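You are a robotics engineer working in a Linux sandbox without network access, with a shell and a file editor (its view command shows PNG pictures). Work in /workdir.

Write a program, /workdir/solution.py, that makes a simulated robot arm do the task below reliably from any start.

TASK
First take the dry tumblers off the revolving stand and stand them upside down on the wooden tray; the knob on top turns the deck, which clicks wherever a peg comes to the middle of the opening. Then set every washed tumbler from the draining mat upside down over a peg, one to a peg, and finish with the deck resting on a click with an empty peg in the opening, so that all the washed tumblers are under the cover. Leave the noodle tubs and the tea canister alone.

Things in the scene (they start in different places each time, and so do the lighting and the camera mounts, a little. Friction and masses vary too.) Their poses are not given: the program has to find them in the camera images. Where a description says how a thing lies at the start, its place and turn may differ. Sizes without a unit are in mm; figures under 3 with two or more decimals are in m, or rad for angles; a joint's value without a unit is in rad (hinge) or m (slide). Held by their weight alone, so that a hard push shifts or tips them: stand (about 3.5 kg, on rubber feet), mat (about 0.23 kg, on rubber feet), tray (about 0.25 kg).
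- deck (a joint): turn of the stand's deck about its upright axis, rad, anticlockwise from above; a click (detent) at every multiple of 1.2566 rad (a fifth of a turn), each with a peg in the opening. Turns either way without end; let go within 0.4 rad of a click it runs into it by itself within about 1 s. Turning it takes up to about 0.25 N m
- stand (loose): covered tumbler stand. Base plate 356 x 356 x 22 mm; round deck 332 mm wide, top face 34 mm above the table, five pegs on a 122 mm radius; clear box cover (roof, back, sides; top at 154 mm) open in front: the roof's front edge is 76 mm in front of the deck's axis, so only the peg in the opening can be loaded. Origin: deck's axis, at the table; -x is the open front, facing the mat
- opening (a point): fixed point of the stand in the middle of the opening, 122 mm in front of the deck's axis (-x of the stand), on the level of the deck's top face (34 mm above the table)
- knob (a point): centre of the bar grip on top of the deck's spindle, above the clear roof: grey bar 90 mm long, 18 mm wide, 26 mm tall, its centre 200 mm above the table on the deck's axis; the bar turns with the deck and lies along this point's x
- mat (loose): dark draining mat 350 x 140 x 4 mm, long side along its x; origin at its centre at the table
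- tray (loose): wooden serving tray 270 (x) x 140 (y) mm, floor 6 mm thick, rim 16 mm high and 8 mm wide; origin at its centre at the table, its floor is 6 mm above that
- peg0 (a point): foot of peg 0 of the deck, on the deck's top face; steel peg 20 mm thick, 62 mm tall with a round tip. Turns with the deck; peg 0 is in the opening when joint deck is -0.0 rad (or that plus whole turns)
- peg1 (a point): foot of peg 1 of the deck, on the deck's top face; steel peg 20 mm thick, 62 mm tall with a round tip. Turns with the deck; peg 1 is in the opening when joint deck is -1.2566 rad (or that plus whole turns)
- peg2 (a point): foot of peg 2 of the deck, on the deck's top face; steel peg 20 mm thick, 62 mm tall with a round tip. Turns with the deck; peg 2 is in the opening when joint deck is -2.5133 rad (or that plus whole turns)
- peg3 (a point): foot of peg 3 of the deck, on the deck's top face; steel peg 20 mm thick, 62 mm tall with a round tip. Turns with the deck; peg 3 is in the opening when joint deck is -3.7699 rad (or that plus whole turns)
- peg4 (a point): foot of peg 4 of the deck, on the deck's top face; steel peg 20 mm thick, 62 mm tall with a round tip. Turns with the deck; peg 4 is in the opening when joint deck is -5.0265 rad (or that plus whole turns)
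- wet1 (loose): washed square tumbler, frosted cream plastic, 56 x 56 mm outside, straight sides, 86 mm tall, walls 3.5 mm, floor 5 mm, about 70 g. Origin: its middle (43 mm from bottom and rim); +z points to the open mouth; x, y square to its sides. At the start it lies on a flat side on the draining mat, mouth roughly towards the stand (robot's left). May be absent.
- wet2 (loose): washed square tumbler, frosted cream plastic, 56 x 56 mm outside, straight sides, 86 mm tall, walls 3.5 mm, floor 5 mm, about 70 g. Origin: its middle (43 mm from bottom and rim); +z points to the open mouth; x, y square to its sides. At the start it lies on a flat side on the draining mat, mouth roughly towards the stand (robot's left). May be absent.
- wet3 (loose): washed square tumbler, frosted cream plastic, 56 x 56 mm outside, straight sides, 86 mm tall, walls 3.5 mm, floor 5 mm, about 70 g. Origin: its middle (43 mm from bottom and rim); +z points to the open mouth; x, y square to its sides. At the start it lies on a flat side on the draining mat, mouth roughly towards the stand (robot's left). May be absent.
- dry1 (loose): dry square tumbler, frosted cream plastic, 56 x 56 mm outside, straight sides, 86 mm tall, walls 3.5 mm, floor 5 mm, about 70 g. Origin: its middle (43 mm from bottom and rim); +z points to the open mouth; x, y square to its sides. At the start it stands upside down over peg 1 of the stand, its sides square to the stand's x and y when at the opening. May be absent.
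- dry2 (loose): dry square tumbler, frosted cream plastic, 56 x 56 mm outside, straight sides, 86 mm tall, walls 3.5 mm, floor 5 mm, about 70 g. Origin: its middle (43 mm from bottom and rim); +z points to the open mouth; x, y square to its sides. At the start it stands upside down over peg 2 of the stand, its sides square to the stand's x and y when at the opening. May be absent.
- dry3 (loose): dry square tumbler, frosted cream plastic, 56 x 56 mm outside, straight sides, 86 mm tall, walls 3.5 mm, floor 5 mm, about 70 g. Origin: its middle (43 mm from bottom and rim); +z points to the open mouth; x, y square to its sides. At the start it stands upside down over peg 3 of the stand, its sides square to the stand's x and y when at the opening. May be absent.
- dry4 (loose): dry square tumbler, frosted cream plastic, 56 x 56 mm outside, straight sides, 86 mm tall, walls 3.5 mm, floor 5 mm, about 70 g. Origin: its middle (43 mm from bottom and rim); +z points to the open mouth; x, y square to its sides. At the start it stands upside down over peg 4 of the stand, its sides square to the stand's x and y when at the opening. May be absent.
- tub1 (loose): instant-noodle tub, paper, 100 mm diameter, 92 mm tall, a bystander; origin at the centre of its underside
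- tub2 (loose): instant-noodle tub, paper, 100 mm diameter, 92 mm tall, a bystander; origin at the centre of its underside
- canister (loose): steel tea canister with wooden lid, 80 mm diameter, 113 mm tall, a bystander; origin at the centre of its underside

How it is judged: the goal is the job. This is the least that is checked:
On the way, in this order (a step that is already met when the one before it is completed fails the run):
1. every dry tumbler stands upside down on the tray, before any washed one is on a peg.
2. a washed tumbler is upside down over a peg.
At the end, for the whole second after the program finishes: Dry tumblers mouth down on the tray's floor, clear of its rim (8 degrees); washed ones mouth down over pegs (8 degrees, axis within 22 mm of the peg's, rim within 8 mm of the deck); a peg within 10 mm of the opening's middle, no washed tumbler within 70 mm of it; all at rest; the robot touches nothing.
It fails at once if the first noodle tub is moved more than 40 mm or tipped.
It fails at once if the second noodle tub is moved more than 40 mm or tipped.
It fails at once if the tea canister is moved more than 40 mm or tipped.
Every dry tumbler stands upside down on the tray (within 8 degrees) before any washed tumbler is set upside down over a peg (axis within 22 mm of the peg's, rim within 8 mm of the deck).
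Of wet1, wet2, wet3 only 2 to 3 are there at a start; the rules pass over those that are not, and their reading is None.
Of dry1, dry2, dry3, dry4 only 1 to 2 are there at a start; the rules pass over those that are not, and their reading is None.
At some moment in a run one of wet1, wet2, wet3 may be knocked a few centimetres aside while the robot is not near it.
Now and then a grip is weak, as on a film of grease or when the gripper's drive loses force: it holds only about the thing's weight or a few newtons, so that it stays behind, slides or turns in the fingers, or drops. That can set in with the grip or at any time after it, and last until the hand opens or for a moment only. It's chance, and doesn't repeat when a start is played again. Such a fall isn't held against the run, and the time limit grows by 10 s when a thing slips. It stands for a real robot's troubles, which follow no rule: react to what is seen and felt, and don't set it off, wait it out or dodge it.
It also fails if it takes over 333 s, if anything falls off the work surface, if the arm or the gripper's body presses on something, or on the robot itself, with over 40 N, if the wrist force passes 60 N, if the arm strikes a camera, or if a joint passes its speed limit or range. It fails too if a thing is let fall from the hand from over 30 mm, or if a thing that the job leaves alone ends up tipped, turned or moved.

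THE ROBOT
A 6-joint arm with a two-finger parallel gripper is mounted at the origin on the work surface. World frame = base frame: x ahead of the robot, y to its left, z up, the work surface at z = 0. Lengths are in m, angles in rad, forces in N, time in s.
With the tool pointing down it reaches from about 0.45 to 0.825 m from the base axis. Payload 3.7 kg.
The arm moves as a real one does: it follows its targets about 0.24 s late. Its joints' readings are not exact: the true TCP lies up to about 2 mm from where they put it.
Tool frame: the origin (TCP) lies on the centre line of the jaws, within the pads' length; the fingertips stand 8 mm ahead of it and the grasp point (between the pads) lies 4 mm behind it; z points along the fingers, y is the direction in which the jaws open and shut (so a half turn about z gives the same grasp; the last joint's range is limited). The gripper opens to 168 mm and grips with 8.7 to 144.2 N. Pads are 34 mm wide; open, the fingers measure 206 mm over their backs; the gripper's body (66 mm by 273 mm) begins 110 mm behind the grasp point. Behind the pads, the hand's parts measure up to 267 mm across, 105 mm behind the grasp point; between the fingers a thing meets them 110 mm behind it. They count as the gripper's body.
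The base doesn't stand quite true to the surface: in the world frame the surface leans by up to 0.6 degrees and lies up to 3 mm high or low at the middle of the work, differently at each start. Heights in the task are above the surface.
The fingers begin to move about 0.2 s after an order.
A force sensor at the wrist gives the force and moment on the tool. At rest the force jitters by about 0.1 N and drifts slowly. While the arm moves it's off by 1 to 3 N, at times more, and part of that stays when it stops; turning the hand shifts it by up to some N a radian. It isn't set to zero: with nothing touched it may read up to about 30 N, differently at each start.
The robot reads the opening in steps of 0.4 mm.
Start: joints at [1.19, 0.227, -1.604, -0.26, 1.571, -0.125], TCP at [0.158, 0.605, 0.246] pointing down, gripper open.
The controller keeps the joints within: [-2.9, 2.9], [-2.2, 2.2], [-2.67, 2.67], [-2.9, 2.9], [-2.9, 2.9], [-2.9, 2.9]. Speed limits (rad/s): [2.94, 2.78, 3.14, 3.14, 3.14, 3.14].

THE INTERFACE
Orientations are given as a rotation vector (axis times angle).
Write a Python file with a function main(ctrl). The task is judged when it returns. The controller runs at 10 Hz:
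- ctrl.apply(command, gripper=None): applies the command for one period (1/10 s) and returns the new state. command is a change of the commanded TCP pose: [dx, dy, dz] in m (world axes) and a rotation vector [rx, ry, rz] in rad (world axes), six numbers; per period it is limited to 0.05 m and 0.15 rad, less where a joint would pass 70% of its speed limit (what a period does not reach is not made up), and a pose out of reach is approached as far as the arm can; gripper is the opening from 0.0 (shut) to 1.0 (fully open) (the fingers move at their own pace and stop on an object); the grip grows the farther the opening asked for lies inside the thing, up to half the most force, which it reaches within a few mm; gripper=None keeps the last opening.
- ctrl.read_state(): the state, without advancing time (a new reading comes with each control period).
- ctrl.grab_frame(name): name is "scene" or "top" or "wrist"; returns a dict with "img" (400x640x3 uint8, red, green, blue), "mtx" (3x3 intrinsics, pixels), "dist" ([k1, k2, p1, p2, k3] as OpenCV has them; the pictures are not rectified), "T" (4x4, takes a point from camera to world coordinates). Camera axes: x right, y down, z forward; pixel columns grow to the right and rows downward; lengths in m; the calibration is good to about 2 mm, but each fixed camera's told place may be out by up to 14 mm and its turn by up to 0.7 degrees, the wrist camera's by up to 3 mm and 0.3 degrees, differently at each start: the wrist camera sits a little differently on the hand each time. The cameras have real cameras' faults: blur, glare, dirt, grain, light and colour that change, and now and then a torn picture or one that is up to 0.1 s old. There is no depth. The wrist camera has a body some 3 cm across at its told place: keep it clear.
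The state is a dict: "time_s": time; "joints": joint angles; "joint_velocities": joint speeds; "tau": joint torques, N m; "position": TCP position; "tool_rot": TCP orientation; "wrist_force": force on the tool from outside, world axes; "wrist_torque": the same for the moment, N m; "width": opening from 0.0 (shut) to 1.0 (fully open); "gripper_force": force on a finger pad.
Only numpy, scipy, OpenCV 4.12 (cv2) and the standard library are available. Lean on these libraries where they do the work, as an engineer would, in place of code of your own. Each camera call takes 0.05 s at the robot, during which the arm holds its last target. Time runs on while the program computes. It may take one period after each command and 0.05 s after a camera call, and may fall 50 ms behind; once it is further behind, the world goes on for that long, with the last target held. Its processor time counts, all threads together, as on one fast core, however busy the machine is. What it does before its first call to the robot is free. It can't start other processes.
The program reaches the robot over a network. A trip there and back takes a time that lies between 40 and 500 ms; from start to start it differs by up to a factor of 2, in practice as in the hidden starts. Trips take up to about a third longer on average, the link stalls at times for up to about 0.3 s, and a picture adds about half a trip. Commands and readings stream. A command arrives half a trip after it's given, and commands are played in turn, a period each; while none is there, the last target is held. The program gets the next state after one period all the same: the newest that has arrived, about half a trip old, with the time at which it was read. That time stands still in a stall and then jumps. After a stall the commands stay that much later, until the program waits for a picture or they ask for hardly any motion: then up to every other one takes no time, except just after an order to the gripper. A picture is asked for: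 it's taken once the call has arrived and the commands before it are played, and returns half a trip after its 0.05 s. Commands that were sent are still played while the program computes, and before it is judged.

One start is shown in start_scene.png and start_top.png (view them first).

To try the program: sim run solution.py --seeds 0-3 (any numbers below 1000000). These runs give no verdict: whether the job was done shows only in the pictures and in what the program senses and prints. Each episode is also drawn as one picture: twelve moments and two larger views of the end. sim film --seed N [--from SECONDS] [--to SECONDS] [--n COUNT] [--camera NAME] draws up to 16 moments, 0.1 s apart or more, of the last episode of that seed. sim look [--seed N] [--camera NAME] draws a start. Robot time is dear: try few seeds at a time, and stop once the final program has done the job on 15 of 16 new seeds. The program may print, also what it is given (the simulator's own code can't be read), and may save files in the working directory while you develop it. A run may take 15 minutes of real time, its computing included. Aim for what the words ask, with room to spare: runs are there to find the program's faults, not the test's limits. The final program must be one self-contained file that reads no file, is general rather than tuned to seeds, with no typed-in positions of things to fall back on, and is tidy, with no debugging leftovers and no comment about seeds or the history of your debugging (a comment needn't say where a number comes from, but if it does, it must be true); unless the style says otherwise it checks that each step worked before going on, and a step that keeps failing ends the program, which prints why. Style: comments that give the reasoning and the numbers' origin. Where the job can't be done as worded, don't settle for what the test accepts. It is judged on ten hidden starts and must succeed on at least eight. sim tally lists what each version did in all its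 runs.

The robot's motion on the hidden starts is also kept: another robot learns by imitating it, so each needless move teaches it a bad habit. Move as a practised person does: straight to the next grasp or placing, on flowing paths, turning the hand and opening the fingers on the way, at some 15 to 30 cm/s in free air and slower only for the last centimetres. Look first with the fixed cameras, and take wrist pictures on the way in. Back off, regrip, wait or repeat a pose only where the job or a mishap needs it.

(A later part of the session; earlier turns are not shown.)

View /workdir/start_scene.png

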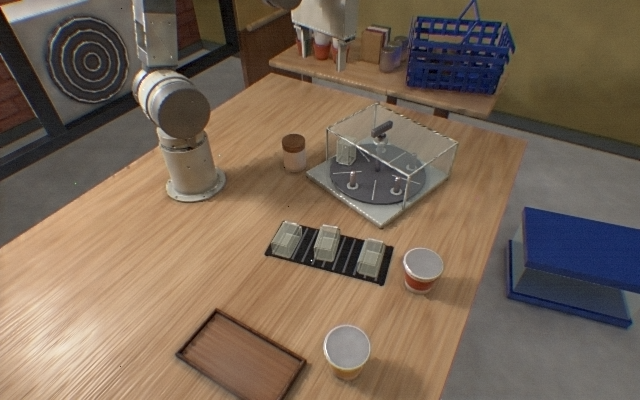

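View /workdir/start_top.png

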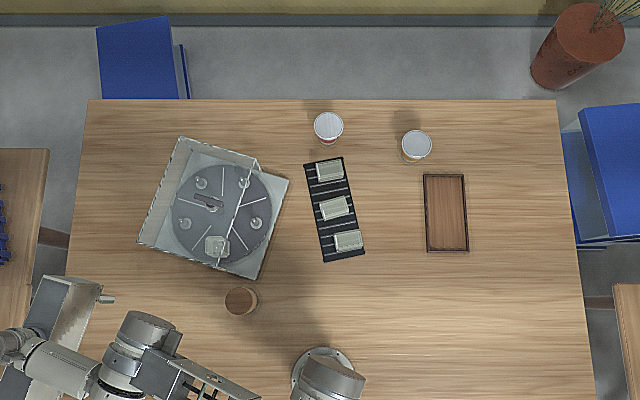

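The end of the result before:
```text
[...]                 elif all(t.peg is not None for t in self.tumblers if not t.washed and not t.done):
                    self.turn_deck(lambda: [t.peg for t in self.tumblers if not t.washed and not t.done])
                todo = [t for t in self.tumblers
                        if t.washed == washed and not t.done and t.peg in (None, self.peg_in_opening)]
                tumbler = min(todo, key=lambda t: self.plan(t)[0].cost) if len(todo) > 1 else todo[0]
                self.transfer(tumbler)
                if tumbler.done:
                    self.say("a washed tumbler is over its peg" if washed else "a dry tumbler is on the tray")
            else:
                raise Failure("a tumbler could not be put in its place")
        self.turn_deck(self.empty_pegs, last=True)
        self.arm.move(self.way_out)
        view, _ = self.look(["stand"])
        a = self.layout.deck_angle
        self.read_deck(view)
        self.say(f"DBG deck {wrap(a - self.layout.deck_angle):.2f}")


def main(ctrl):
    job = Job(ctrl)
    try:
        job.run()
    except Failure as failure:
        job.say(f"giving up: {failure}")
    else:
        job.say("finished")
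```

```bash
cd /workdir; sed -n 128,215p dev/p2.py; sim run dev/run.py --seeds 0-3
```

```text
    for i in free:
        jacobian[:, i] = (misfit(x + 1e-6 * (np.arange(len(x)) == i)) - error) / 1e-6
    for outlier_scale in (20.0, 4.0, 1.5, 0.8, 0.8, 0.8):
        weighted = jacobian.T * (weights / (1 + (error / outlier_scale) ** 2))
        total = information + weighted @ jacobian
        x -= np.linalg.solve(total, weighted @ error + information @ (x - prior))
        error = misfit(x)
    return x, total


def in_plane(axes):
    """The freedoms to shift along the first two axes and turn about the third."""
    return np.array([np.r_[axes[0], 0, 0, 0], np.r_[axes[1], 0, 0, 0], np.r_[0, 0, 0, axes[2]]])


ON_TABLE, IN_SPACE = in_plane((X, Y, Z)), np.eye(6)


def nudged(T, change):
    """T shifted by change[:3] and turned about its own origin by change[3:], in world axes."""
    result = pose(rotvec=change[3:]) @ T
    result[:3, 3] = T[:3, 3] + change[:3]
    return result


def search(views, model, T, reach, step, turns=(0.0,), freedoms=ON_TABLE):
    """Best pose near T on a grid of shifts and turns, and its score."""
    offsets = grid(steps(reach, step), steps(reach, step)) @ freedoms[:2, :3]
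    best = (T, -np.inf)
    for turn in turns:
        turned = nudged(T, turn * freedoms[2])
        total, seen = np.sum([view.evidence(moved(turned, model(view, turned)), offsets) for view in views], 0)
        # The mean evidence, drawn towards "poor" when little is seen, so that hiding does not pay.
        scores = (total + 0.2 * 20) / (seen + 20)
        if scores.max() > best[1]:
            best = (shifted(turned, offsets[scores.argmax()]), scores.max())
    return best


def score(views, model, T):
    return search(views, model, T, 0, 1)[1]


def refine(views, model, T, freedoms=ON_TABLE):
    """Pull a roughly right pose onto the edges; the prior is about one step of a search grid."""
    spreads = norm(freedoms * np.repeat([0.004, 0.06], 3), axis=1)
    for reach in (4.0, 2.5):
        found = [view.match(model(view, T), T, reach) for view in views]

        def misfit(x):
            return np.concatenate([v.misfit(m, nudged(T, x @ freedoms)) for v, m in zip(views, found)])

        x, _ = solve(misfit, np.concatenate([m.weights for m in found]),
                     np.zeros(len(spreads)), np.diag(spreads ** -2), range(len(spreads)))
        T = nudged(T, x @ freedoms)
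    return T


def fit_tumbler(views, T, reach, turn):
    """Pose and score of a resting tumbler within a level shift and a turn of pose T."""
    T, _ = search(views, resting_tumbler, T, reach, 0.003, steps(turn, 0.1))
    T = refine(views, TUMBLER.silhouette, T)
    return T, score(views, resting_tumbler, T)


def mouth_evidence(view, T):
    """Positive if a wrist view shows the mouth where pose T has it, negative if at the other end.

    The mouth has a glossy white band.  In labelled pictures, an end facing the camera had its
    border at least 0.24 bluer (in log) than its middle if it was the mouth, and at most 0.03 if
    not; from the side, the mouth's end was usually 0.1 to 0.5 whiter than the other.
    """
    def values(image, T, xs, zs):
        return view.at(image, transform(T, grid(xs, steps(0.014, 0.002), zs))).mean(0)

    def whiteness(T, z):
        side = [TUMBLER_HALF[0]]
        return values(view.blue, T, side, [z]) - 3 * values(view.image, T, side, [z])[YELLOWNESS]

    if view.name != "wrist" or view.share_seen(transform(T, TUMBLER.edges.points)) < 0.8:
        return 0.0
    to_camera = unit(view.camera[:3, 3] - T[:3, 3])
    along = to_camera @ T[:3, 2]
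    if abs(along) > 0.85:
        near_end, end = (T if along > 0 else T @ END_FOR_END), [TUMBLER_HALF[2]]
        lighter = np.mean([max(values(view.blue, near_end @ turn, [x], end) for x in (0.025, 0.026, 0.027, 0.028))
                           - values(view.blue, near_end @ turn, (0.016, 0.018), end) for turn in QUARTER_TURNS])
        return np.sign(along) * (lighter - 0.12)
seed 0: ran (82.83 s, 1.22 s of it while the program computed)
  peaks (forces smoothed over 0.04 s; joint_speed as a share of its limit): {'wrist_N': 37.8, 'joint_speed': 0.51}
  printed:
      0.3 s  DBG pegs top [ 0.    0.76  0.03 -0.04  0.69] [0.  1.  0.9 1.  1. ]
      0.3 s  DBG pegs scene [0.   0.9  0.06 0.04 0.81] [0.  1.5 1.3 1.2 1.3]
      0.3 s  3 washed tumblers on the mat
      3.5 s  DBG pegs wrist [ 0.    0.73  0.07 -0.01  0.59] [0.  2.2 2.3 2.2 2.2]
      6.9 s  turned peg 4 to the opening
      9.0 s  DBG onpeg 0.49 [0.002 0.032]
     14.1 s  DBG hand 0.63 -0.00 0.003 0.00
     15.2 s  DBG down [-0.1  0.2 -0.4] 17 0.000
     15.8 s  DBG confirm 0.76 [0.001 0.013]
     15.8 s  a dry tumbler is on the tray
     23.2 s  turned peg 1 to the opening
     25.4 s  DBG onpeg 0.56 [0.003 0.031]
     30.9 s  DBG hand 0.65 -0.00 0.001 0.00
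     31.8 s  DBG down [ 0.6 -0.1 -0.5] 18 0.000
     32.8 s  DBG confirm 0.70 [0.001 0.002]
     32.8 s  a dry tumbler is on the tray
     35.7 s  DBG fit False 0.68 [0.003 0.016]
     35.7 s  DBG fit False 0.75 [0.002 0.002]
     35.7 s  DBG fit True 0.78 [0.001 0.014]
     41.3 s  DBG hand 0.49 -0.01 0.003 0.07
     42.7 s  DBG down [-2.6 -4.  31. ] 20 0.011
     43.3 s  DBG confirm 0.54 [0.006 0.166]
     43.3 s  a washed tumbler is over its peg
     48.4 s  turned peg 0 to the opening
     51.7 s  DBG fit False 0.76 [0.002 0.005]
     51.7 s  DBG fit True 0.79 [0.001 0.016]
     57.5 s  DBG hand 0.47 -0.01 0.003 0.06
     58.9 s  DBG down [ 0.4  0.2 -0.1] 20 0.000
     59.5 s  DBG confirm 0.53 [0.005 0.178]
     59.5 s  a washed tumbler is over its peg
     63.8 s  turned peg 4 to the opening
     67.2 s  DBG fit True 0.67 [0.002 0.026]
     67.2 s  DBG hunt True 0.67 [ 0.438 -0.086  0.033] [-0.12  0.99 -0.  ]
     72.6 s  DBG hand 0.49 0.00 0.000 0.02
     74.0 s  DBG down [-0.1  0.1 -0.5] 16 0.000
     74.9 s  DBG confirm 0.67 [0.001 0.02 ]
     74.9 s  a washed tumbler is over its peg
     80.2 s  turned peg 3 to the opening
     81.4 s  DBG deck 0.00
     81.4 s  finished
    tag 2109256082
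seed 1: ran (68.04 s, 0.8 s of it while the program computed)
  peaks (forces smoothed over 0.04 s; joint_speed as a share of its limit): {'wrist_N': 26.64, 'joint_speed': 0.5}
  printed:
      0.4 s  DBG pegs top [ 0.    1.08  0.32  1.15 -0.01] [0.  1.  0.9 1.  1. ]
      0.4 s  DBG pegs scene [ 0.    1.12  0.29  1.11 -0.03] [0.  1.5 1.2 1.2 1.4]
      0.4 s  2 washed tumblers on the mat
      3.7 s  DBG pegs wrist [0.   1.14 0.21 1.11 0.17] [0.  2.1 2.2 2.2 2.3]
      7.1 s  turned peg 1 to the opening
      9.2 s  DBG onpeg 0.73 [0.004 0.031]
     14.3 s  DBG hand 0.49 0.02 0.018 0.13
     15.4 s  DBG down [ 0.1 -0.1 -0.3] 16 0.000
     16.0 s  DBG confirm 0.72 [0.002 0.006]
     16.0 s  a dry tumbler is on the tray
     23.2 s  turned peg 3 to the opening
     25.2 s  DBG onpeg 0.78 [0.003 0.074]
     30.3 s  DBG hand 0.60 -0.00 0.003 0.01
     31.4 s  DBG down [ 0.3 -0.1  0.2] 22 0.000
     32.0 s  DBG confirm 0.77 [0.002 0.02 ]
     32.0 s  a dry tumbler is on the tray
     36.7 s  DBG fit False 0.79 [0.001 0.034]
     36.7 s  DBG fit True 0.81 [0.001 0.002]
     42.2 s  DBG hand 0.51 0.01 0.005 0.14
     43.6 s  DBG down [-0.   0.1 -0.2] 16 0.000
     44.2 s  DBG confirm 0.72 [0.011 0.127]
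     44.2 s  a washed tumbler is over its peg
     49.8 s  turned peg 2 to the opening
     53.1 s  DBG fit True 0.80 [0.001 0.017]
     58.6 s  DBG hand 0.48 0.02 0.005 0.17
     60.0 s  DBG down [ 0.4 -0.1 -0.6] 19 0.000
     60.8 s  DBG confirm 0.70 [0.009 0.126]
     60.8 s  a washed tumbler is over its peg
     65.5 s  turned peg 1 to the opening
     66.7 s  DBG deck 0.00
     66.7 s  finished
    tag 2109364806
seed 2: stopped at 21.88 s: the force at the wrist passed 60 N (21.88 s, 0.74 s of it while the program computed)
  peaks (forces smoothed over 0.04 s; joint_speed as a share of its limit): {'wrist_N': 60.8, 'joint_speed': 0.43}
  printed:
      0.5 s  DBG pegs top [0.   0.12 0.13 0.01 0.74] [0.  1.  0.9 1.  1. ]
      0.5 s  DBG pegs scene [0.   0.13 0.12 0.06 0.84] [0.  1.5 1.3 1.2 1.3]
      0.5 s  2 washed tumblers on the mat
      3.6 s  DBG pegs wrist [0.   0.13 0.15 0.03 0.61] [0.  2.1 2.3 2.2 2.2]
      7.0 s  turned peg 4 to the opening
      9.2 s  DBG onpeg 0.61 [0.005 0.009]
     14.3 s  DBG hand 0.55 0.00 0.003 0.00
     15.4 s  DBG down [0.1 0.  0.1] 14 0.000
     16.1 s  DBG confirm 0.69 [0.001 0.011]
     16.1 s  a dry tumbler is on the tray
     18.8 s  DBG fit False 0.79 [0.001 0.008]
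     18.8 s  DBG fit True 0.81 [0.001 0.007]
     20.9 s  the grip is weak; gripping again
    tag 2109256112
seed 3: ran (65.21 s, 0.89 s of it while the program computed)
  peaks (forces smoothed over 0.04 s; joint_speed as a share of its limit): {'wrist_N': 24.27, 'joint_speed': 0.5}
  printed:
      0.3 s  DBG pegs top [0.   0.24 0.26 0.1  1.03] [0.  1.  0.9 1.  1. ]
      0.3 s  DBG pegs scene [0.   0.19 0.28 0.21 1.07] [0.  1.5 1.2 1.2 1.3]
      0.3 s  3 washed tumblers on the mat
      3.3 s  DBG pegs wrist [0.   0.16 0.15 0.11 1.08] [0.  2.3 2.2 2.2 2.3]
      6.7 s  turned peg 4 to the opening
      8.8 s  DBG onpeg 0.77 [0.004 0.034]
     14.0 s  DBG hand 0.73 0.00 0.003 0.00
     14.9 s  DBG down [-0.4 -0.2 -0.2] 15 0.000
     16.0 s  DBG confirm 0.78 [0.002 0.001]
     16.0 s  a dry tumbler is on the tray
     18.6 s  DBG fit False 0.81 [0.001 0.018]
     18.6 s  DBG fit True 0.82 [0.001 0.029]
     18.6 s  DBG fit False 0.81 [0.001 0.067]
     24.1 s  DBG hand 0.60 0.00 0.003 0.03
     25.5 s  DBG down [-0.1 -0.1 -0.1] 15 0.000
     26.1 s  DBG confirm 0.74 [0.004 0.104]
     26.1 s  a washed tumbler is over its peg
     30.9 s  turned peg 3 to the opening
     34.2 s  DBG fit False 0.78 [0.    0.004]
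     34.2 s  DBG fit True 0.82 [0.001 0.009]
     39.7 s  DBG hand 0.56 -0.00 0.004 0.06
     41.1 s  DBG down [-0.3  0.1 -0.3] 16 0.000
     41.7 s  DBG confirm 0.73 [0.001 0.022]
     41.7 s  a washed tumbler is over its peg
     47.2 s  turned peg 2 to the opening
     50.2 s  DBG fit True 0.82 [0. 0.]
     55.8 s  DBG hand 0.55 -0.01 0.001 0.06
     57.2 s  DBG down [-0.   0.2  0.1] 17 0.000
     57.8 s  DBG confirm 0.71 [0.004 0.09 ]
     57.8 s  a washed tumbler is over its peg
     62.6 s  turned peg 1 to the opening
     63.8 s  DBG deck 0.00
     63.8 s  finished
    tag 2109375652
seed 0 drawn, picture: /workdir/pics/film_37_0.png
seed 1 drawn, picture: /workdir/pics/film_37_1.png
seed 2 drawn, picture: /workdir/pics/film_37_2.png
seed 3 drawn, picture: /workdir/pics/film_37_3.png
4 run
```

View /workdir/pics/film_37_0.png

```bash
cd /workdir; cat dev/tr.py dev/vw.py dev/z.py; export OMP_NUM_THREADS=1; python3 dev/tr.py 2109256112 19 22; python3 dev/tr.py 2109256082 41 43.5
```

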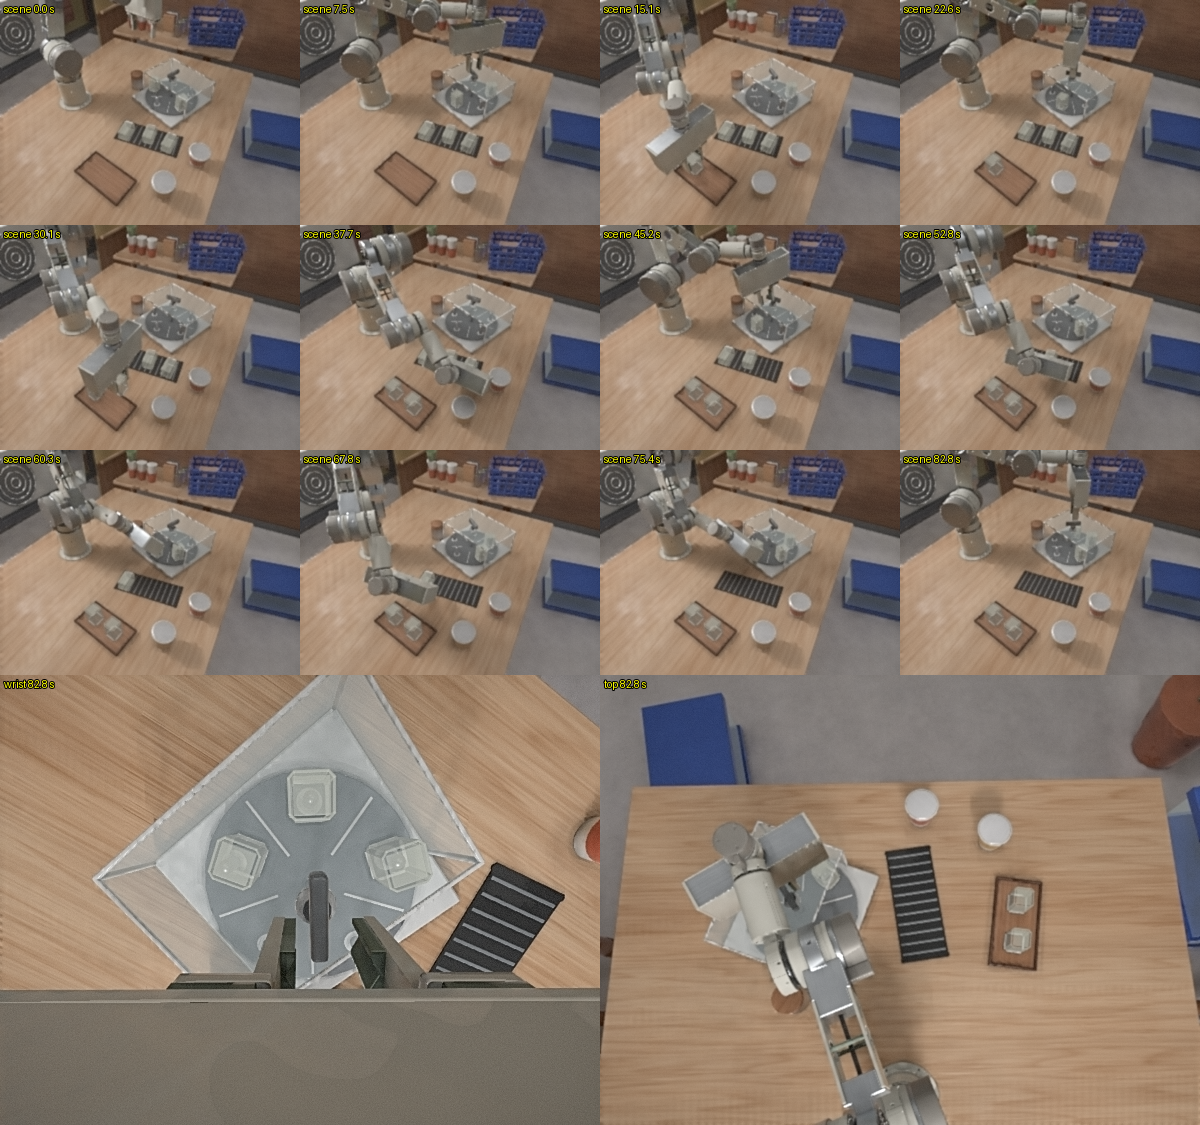

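```text
import pickle,sys,numpy as np
from core import *
np.set_printoptions(precision=4,suppress=True,linewidth=200)
d=pickle.load(open('data/run_%s.pkl'%sys.argv[1],'rb'));a,b=map(float,sys.argv[2:4]);f0=None
for T,s,g in d['log']:
    if a<=s['time_s']<=b:
        if f0 is None:f0=s['wrist_force']
        print('%.2f'%s['time_s'],T[:3,3],s['position'],'q6 %.2f'%s['joints'][5],np.round(s['wrist_force']-f0,1),'tz %.2f'%s['wrist_torque'][2],'w %.1f %.1f'%(s['width']*168,s['gripper_force']),'' if g is None else 'G%.1f'%(g*168))
import pickle,sys,numpy as np
from bench import *
o=[]
for tag in sys.argv[1:]:
    tag,*r=tag.split(':');a,b=map(float,r) if r else (1.5,999)
    d=pickle.load(open('data/run_%s.pkl'%tag,'rb'));V=d['views']
    for i,v in enumerate(V):
        if not a<=v['state']['time_s']<=b: continue
        nx=V[i+1] if i+1<len(V) else dict(v,x=d['x'])
        w=View(v['name'],v['frame']);L=Layout();xx=nx["x"] if nx["x"] is not None else d["x"];L.x[:len(xx)]=xx;w.tool=w.told@inv(MOUNT) if v["name"]=="wrist" else None;w.camera=L.camera(w)
        im=v['frame']['img'][...,::-1].copy()
        for _,T in nx['tumblers']:
            for u in w.project(transform(T,TUMBLER.silhouette(w,T).points)): cv2.circle(im,tuple(np.int32(np.round(u))),0,(0,0,255),-1)
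        im=im[:300] if v['name']=='wrist' else im[70:370]
        o.append(cv2.putText(im,'%s %d %.1f'%(tag[-3:],i,v['state']['time_s']),(5,20),0,.6,(255,0,0),2))
while len(o)%3:o.append(o[0]*0)
cv2.imwrite('pics/z.png',np.vstack([np.hstack(o[k:k+3]) for k in range(0,len(o),3)]))
import pickle,cv2,numpy as np,sys
o=[]
for a in sys.argv[1:]:
  tag,ts=a.split(':');V=[v for v in pickle.load(open('data/run_%s.pkl'%tag,'rb'))['views'] if v['name']=='wrist']
  for t in map(float,ts.split(',')):
    v=min(V,key=lambda v:abs(v['state']['time_s']-t))
    im=v['frame']['img'][70:290,180:500,::-1]
    o.append(cv2.putText(cv2.resize(im,None,fx=2,fy=2,interpolation=cv2.INTER_CUBIC),'%s %.1f'%(tag[-3:],v['state']['time_s']),(5,20),0,.6,(255,0,0),2))
while len(o)%3:o.append(o[0]*0)
cv2.imwrite('pics/z.png',np.vstack([np.hstack(o[k:k+3]) for k in range(0,len(o),3)]))
19.21 [ 0.565  -0.0914  0.0814] [ 0.5651 -0.0958  0.0926] q6 -2.23 [0. 0. 0.] tz -0.04 w 86.1 0.0 
19.31 [ 0.5655 -0.0864  0.0725] [ 0.5647 -0.0946  0.0896] q6 -2.23 [-0.1 -0.1 -0. ] tz -0.01 w 86.1 0.0 
19.40 [ 0.5662 -0.0787  0.062 ] [ 0.5654 -0.0928  0.0869] q6 -2.25 [-0.1 -0.   0.6] tz -0.03 w 86.1 0.0 
19.50 [ 0.5669 -0.0697  0.0519] [ 0.566  -0.0898  0.0808] q6 -2.26 [ 0.5 -0.7  0.2] tz -0.04 w 86.1 0.0 
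19.60 [ 0.5675 -0.0606  0.0427] [ 0.5658 -0.0845  0.0713] q6 -2.27 [-0.6 -0.8 -1.7] tz 0.02 w 86.1 0.0 
19.71 [ 0.568  -0.0537  0.0358] [ 0.5667 -0.0776  0.0608] q6 -2.28 [-0.  -1.6 -0.3] tz -0.06 w 86.1 0.0 
19.81 [ 0.5684 -0.0488  0.0309] [ 0.5671 -0.0689  0.0514] q6 -2.27 [ 0.1 -0.1 -0.6] tz -0.03 w 86.1 0.0 
19.91 [ 0.5686 -0.046   0.0281] [ 0.5676 -0.0605  0.0434] q6 -2.27 [-0.9  0.4 -1.2] tz -0.03 w 86.1 0.0 
20.01 [ 0.5686 -0.0453  0.0274] [ 0.5679 -0.0539  0.037 ] q6 -2.26 [-0.3 -0.5 -0.7] tz -0.03 w 86.1 0.0 G44.0
20.11 [ 0.5686 -0.0453  0.0274] [ 0.5682 -0.0494  0.0327] q6 -2.25 [ 0.1  0.5 -0.8] tz -0.03 w 86.1 0.0 
20.21 [ 0.5686 -0.0453  0.0274] [ 0.5685 -0.0469  0.0304] q6 -2.25 [ 0.1  0.7 -0.7] tz -0.04 w 86.1 0.0 
20.31 [ 0.5686 -0.0453  0.0274] [ 0.5689 -0.046   0.0294] q6 -2.24 [ 0.2 -0.  -0.3] tz -0.04 w 83.3 0.0 
20.41 [ 0.5686 -0.0453  0.0274] [ 0.569  -0.0457  0.0291] q6 -2.24 [ 0.2 -0.1 -0.4] tz -0.04 w 70.2 0.0 
20.51 [ 0.5686 -0.0453  0.0274] [ 0.569  -0.0454  0.0289] q6 -2.24 [-1.   0.4  2.3] tz 0.13 w 55.8 72.2 
20.61 [ 0.5686 -0.0453  0.0274] [ 0.5692 -0.0454  0.0289] q6 -2.24 [-3.  -1.6  5.7] tz 0.55 w 55.8 72.1 
20.71 [ 0.5686 -0.0453  0.0274] [ 0.5692 -0.0454  0.0289] q6 -2.24 [-3.1 -1.8  6.1] tz 0.59 w 55.8 72.1 
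20.81 [ 0.5686 -0.0453  0.0306] [ 0.5692 -0.0454  0.0289] q6 -2.24 [-3.5 -1.9  6.4] tz 0.63 w 55.8 72.1 
20.91 [ 0.5686 -0.0453  0.0383] [ 0.5692 -0.0453  0.0288] q6 -2.24 [-0.4 -0.8  0.6] tz 0.04 w 56.1 12.9 
21.01 [ 0.5686 -0.0453  0.0517] [ 0.5684 -0.0447  0.0293] q6 -2.24 [ 0.5  0.2 -1.3] tz -0.06 w 56.1 4.7 
21.11 [ 0.5686 -0.0453  0.0504] [ 0.5672 -0.0438  0.0332] q6 -2.24 [-0.4  0.5 -1.9] tz -0.01 w 56.1 4.7 
21.21 [ 0.5686 -0.0453  0.0473] [ 0.568  -0.0443  0.042 ] q6 -2.24 [-0.7  0.8 -0.3] tz -0.01 w 55.8 72.1 
21.31 [ 0.5686 -0.0453  0.0424] [ 0.57   -0.0455  0.0492] q6 -2.24 [0.4 0.4 1. ] tz -0.06 w 55.8 72.1 
21.40 [ 0.5686 -0.0453  0.037 ] [ 0.57   -0.0455  0.0499] q6 -2.24 [ 0.2 -0.2 -0.4] tz -0.06 w 55.8 72.1 
21.51 [ 0.5686 -0.0453  0.032 ] [ 0.5697 -0.0453  0.047 ] q6 -2.24 [ 0.5 -0.  -0.2] tz -0.05 w 55.8 72.1 
21.61 [ 0.5686 -0.0453  0.0288] [ 0.5693 -0.0451  0.0421] q6 -2.24 [-0.4 -0.2 -1.1] tz -0.04 w 55.8 72.1 
21.71 [ 0.5686 -0.0453  0.0274] [ 0.5687 -0.0447  0.0368] q6 -2.24 [-0.4 -0.2 -0.8] tz -0.03 w 55.8 72.1 
21.81 [ 0.5686 -0.0453  0.0274] [ 0.5697 -0.0442  0.034 ] q6 -2.24 [-21.2  -6.5  50.5] tz 4.41 w 55.8 72.1 G86.0
41.04 [0.4911 0.1783 0.1668] [0.4928 0.1774 0.1688] q6 1.74 [0. 0. 0.] tz 0.03 w 56.1 71.0 
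41.14 [0.4911 0.1783 0.1668] [0.4923 0.1777 0.1683] q6 1.74 [ 0.1 -0.1 -0.3] tz 0.03 w 56.5 33.0 
41.48 [0.4911 0.1783 0.1668] [0.4914 0.1783 0.1672] q6 1.75 [ 0.4 -0.1 -0.3] tz 0.01 w 56.1 6.5 
41.58 [0.4912 0.1784 0.1646] [0.4914 0.1783 0.1671] q6 1.75 [ 0.2 -0.2 -0.1] tz 0.03 w 56.1 6.5 
41.67 [0.4914 0.1784 0.1596] [0.4917 0.1783 0.1662] q6 1.75 [ 0.2 -0.4  0.2] tz 0.02 w 56.1 6.5 
41.77 [0.4915 0.1784 0.1517] [0.4919 0.1784 0.1632] q6 1.75 [-0.1 -0.3  0.4] tz 0.03 w 56.1 6.5 
41.88 [0.4916 0.1785 0.1408] [0.4921 0.1784 0.1576] q6 1.75 [ 0.  -0.4  0.7] tz 0.02 w 56.1 6.5 
41.97 [0.4916 0.1785 0.1278] [0.4923 0.1784 0.1503] q6 1.75 [ 0.1 -0.8  0.1] tz 0.03 w 56.1 6.5 
42.08 [0.4916 0.1785 0.1162] [0.4924 0.1784 0.1387] q6 1.75 [0.8 0.2 0.5] tz 0.01 w 56.1 6.5 
42.17 [0.4916 0.1785 0.1067] [0.492  0.1785 0.1266] q6 1.75 [ 1.  -0.8 -0.4] tz 0.02 w 56.1 6.5 
42.27 [0.4916 0.1785 0.0991] [0.4915 0.1786 0.1153] q6 1.75 [ 0.8 -0.9 -0.6] tz 0.02 w 56.1 6.5 
42.38 [0.4916 0.1785 0.0936] [0.4905 0.1789 0.1055] q6 1.75 [ 0.3 -0.2 -0.6] tz 0.03 w 56.1 6.5 
42.48 [0.4916 0.1785 0.0898] [0.4899 0.179  0.0979] q6 1.75 [ 0.1 -0.6 -0.7] tz 0.03 w 56.1 6.5 
42.58 [0.4916 0.1785 0.0869] [0.491  0.1801 0.0947] q6 1.75 [-1.1 -2.8 17.3] tz 0.03 w 56.1 12.1 
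42.67 [0.4916 0.1785 0.0849] [0.4928 0.1809 0.0939] q6 1.75 [-1.  -3.8 29.6] tz 0.12 w 56.1 19.8 
42.77 [0.491  0.1801 0.0947] [0.4935 0.1817 0.0931] q6 1.75 [-2.1 -8.8 38.7] tz -0.02 w 56.1 20.0 G86.0
42.88 [0.491  0.1801 0.0947] [0.4929 0.1818 0.0935] q6 1.76 [ 1.6  1.9 16.1] tz -0.03 w 56.1 19.5 
42.98 [0.491  0.1801 0.0947] [0.4916 0.1806 0.0934] q6 1.77 [-0.1 -0.4  0.6] tz 0.03 w 58.9 0.0 
43.08 [0.491  0.1801 0.0947] [0.491  0.1803 0.0938] q6 1.77 [ 0.3 -0.3  1. ] tz 0.02 w 72.0 0.0 
43.17 [0.491  0.1801 0.0947] [0.4909 0.1804 0.0941] q6 1.77 [ 0.5 -0.2  0.6] tz 0.02 w 83.7 0.0 
43.41 [0.491  0.1801 0.0947] [0.4909 0.1803 0.0945] q6 1.77 [ 0.1 -0.   0.5] tz 0.03 w 86.1 0.0
```

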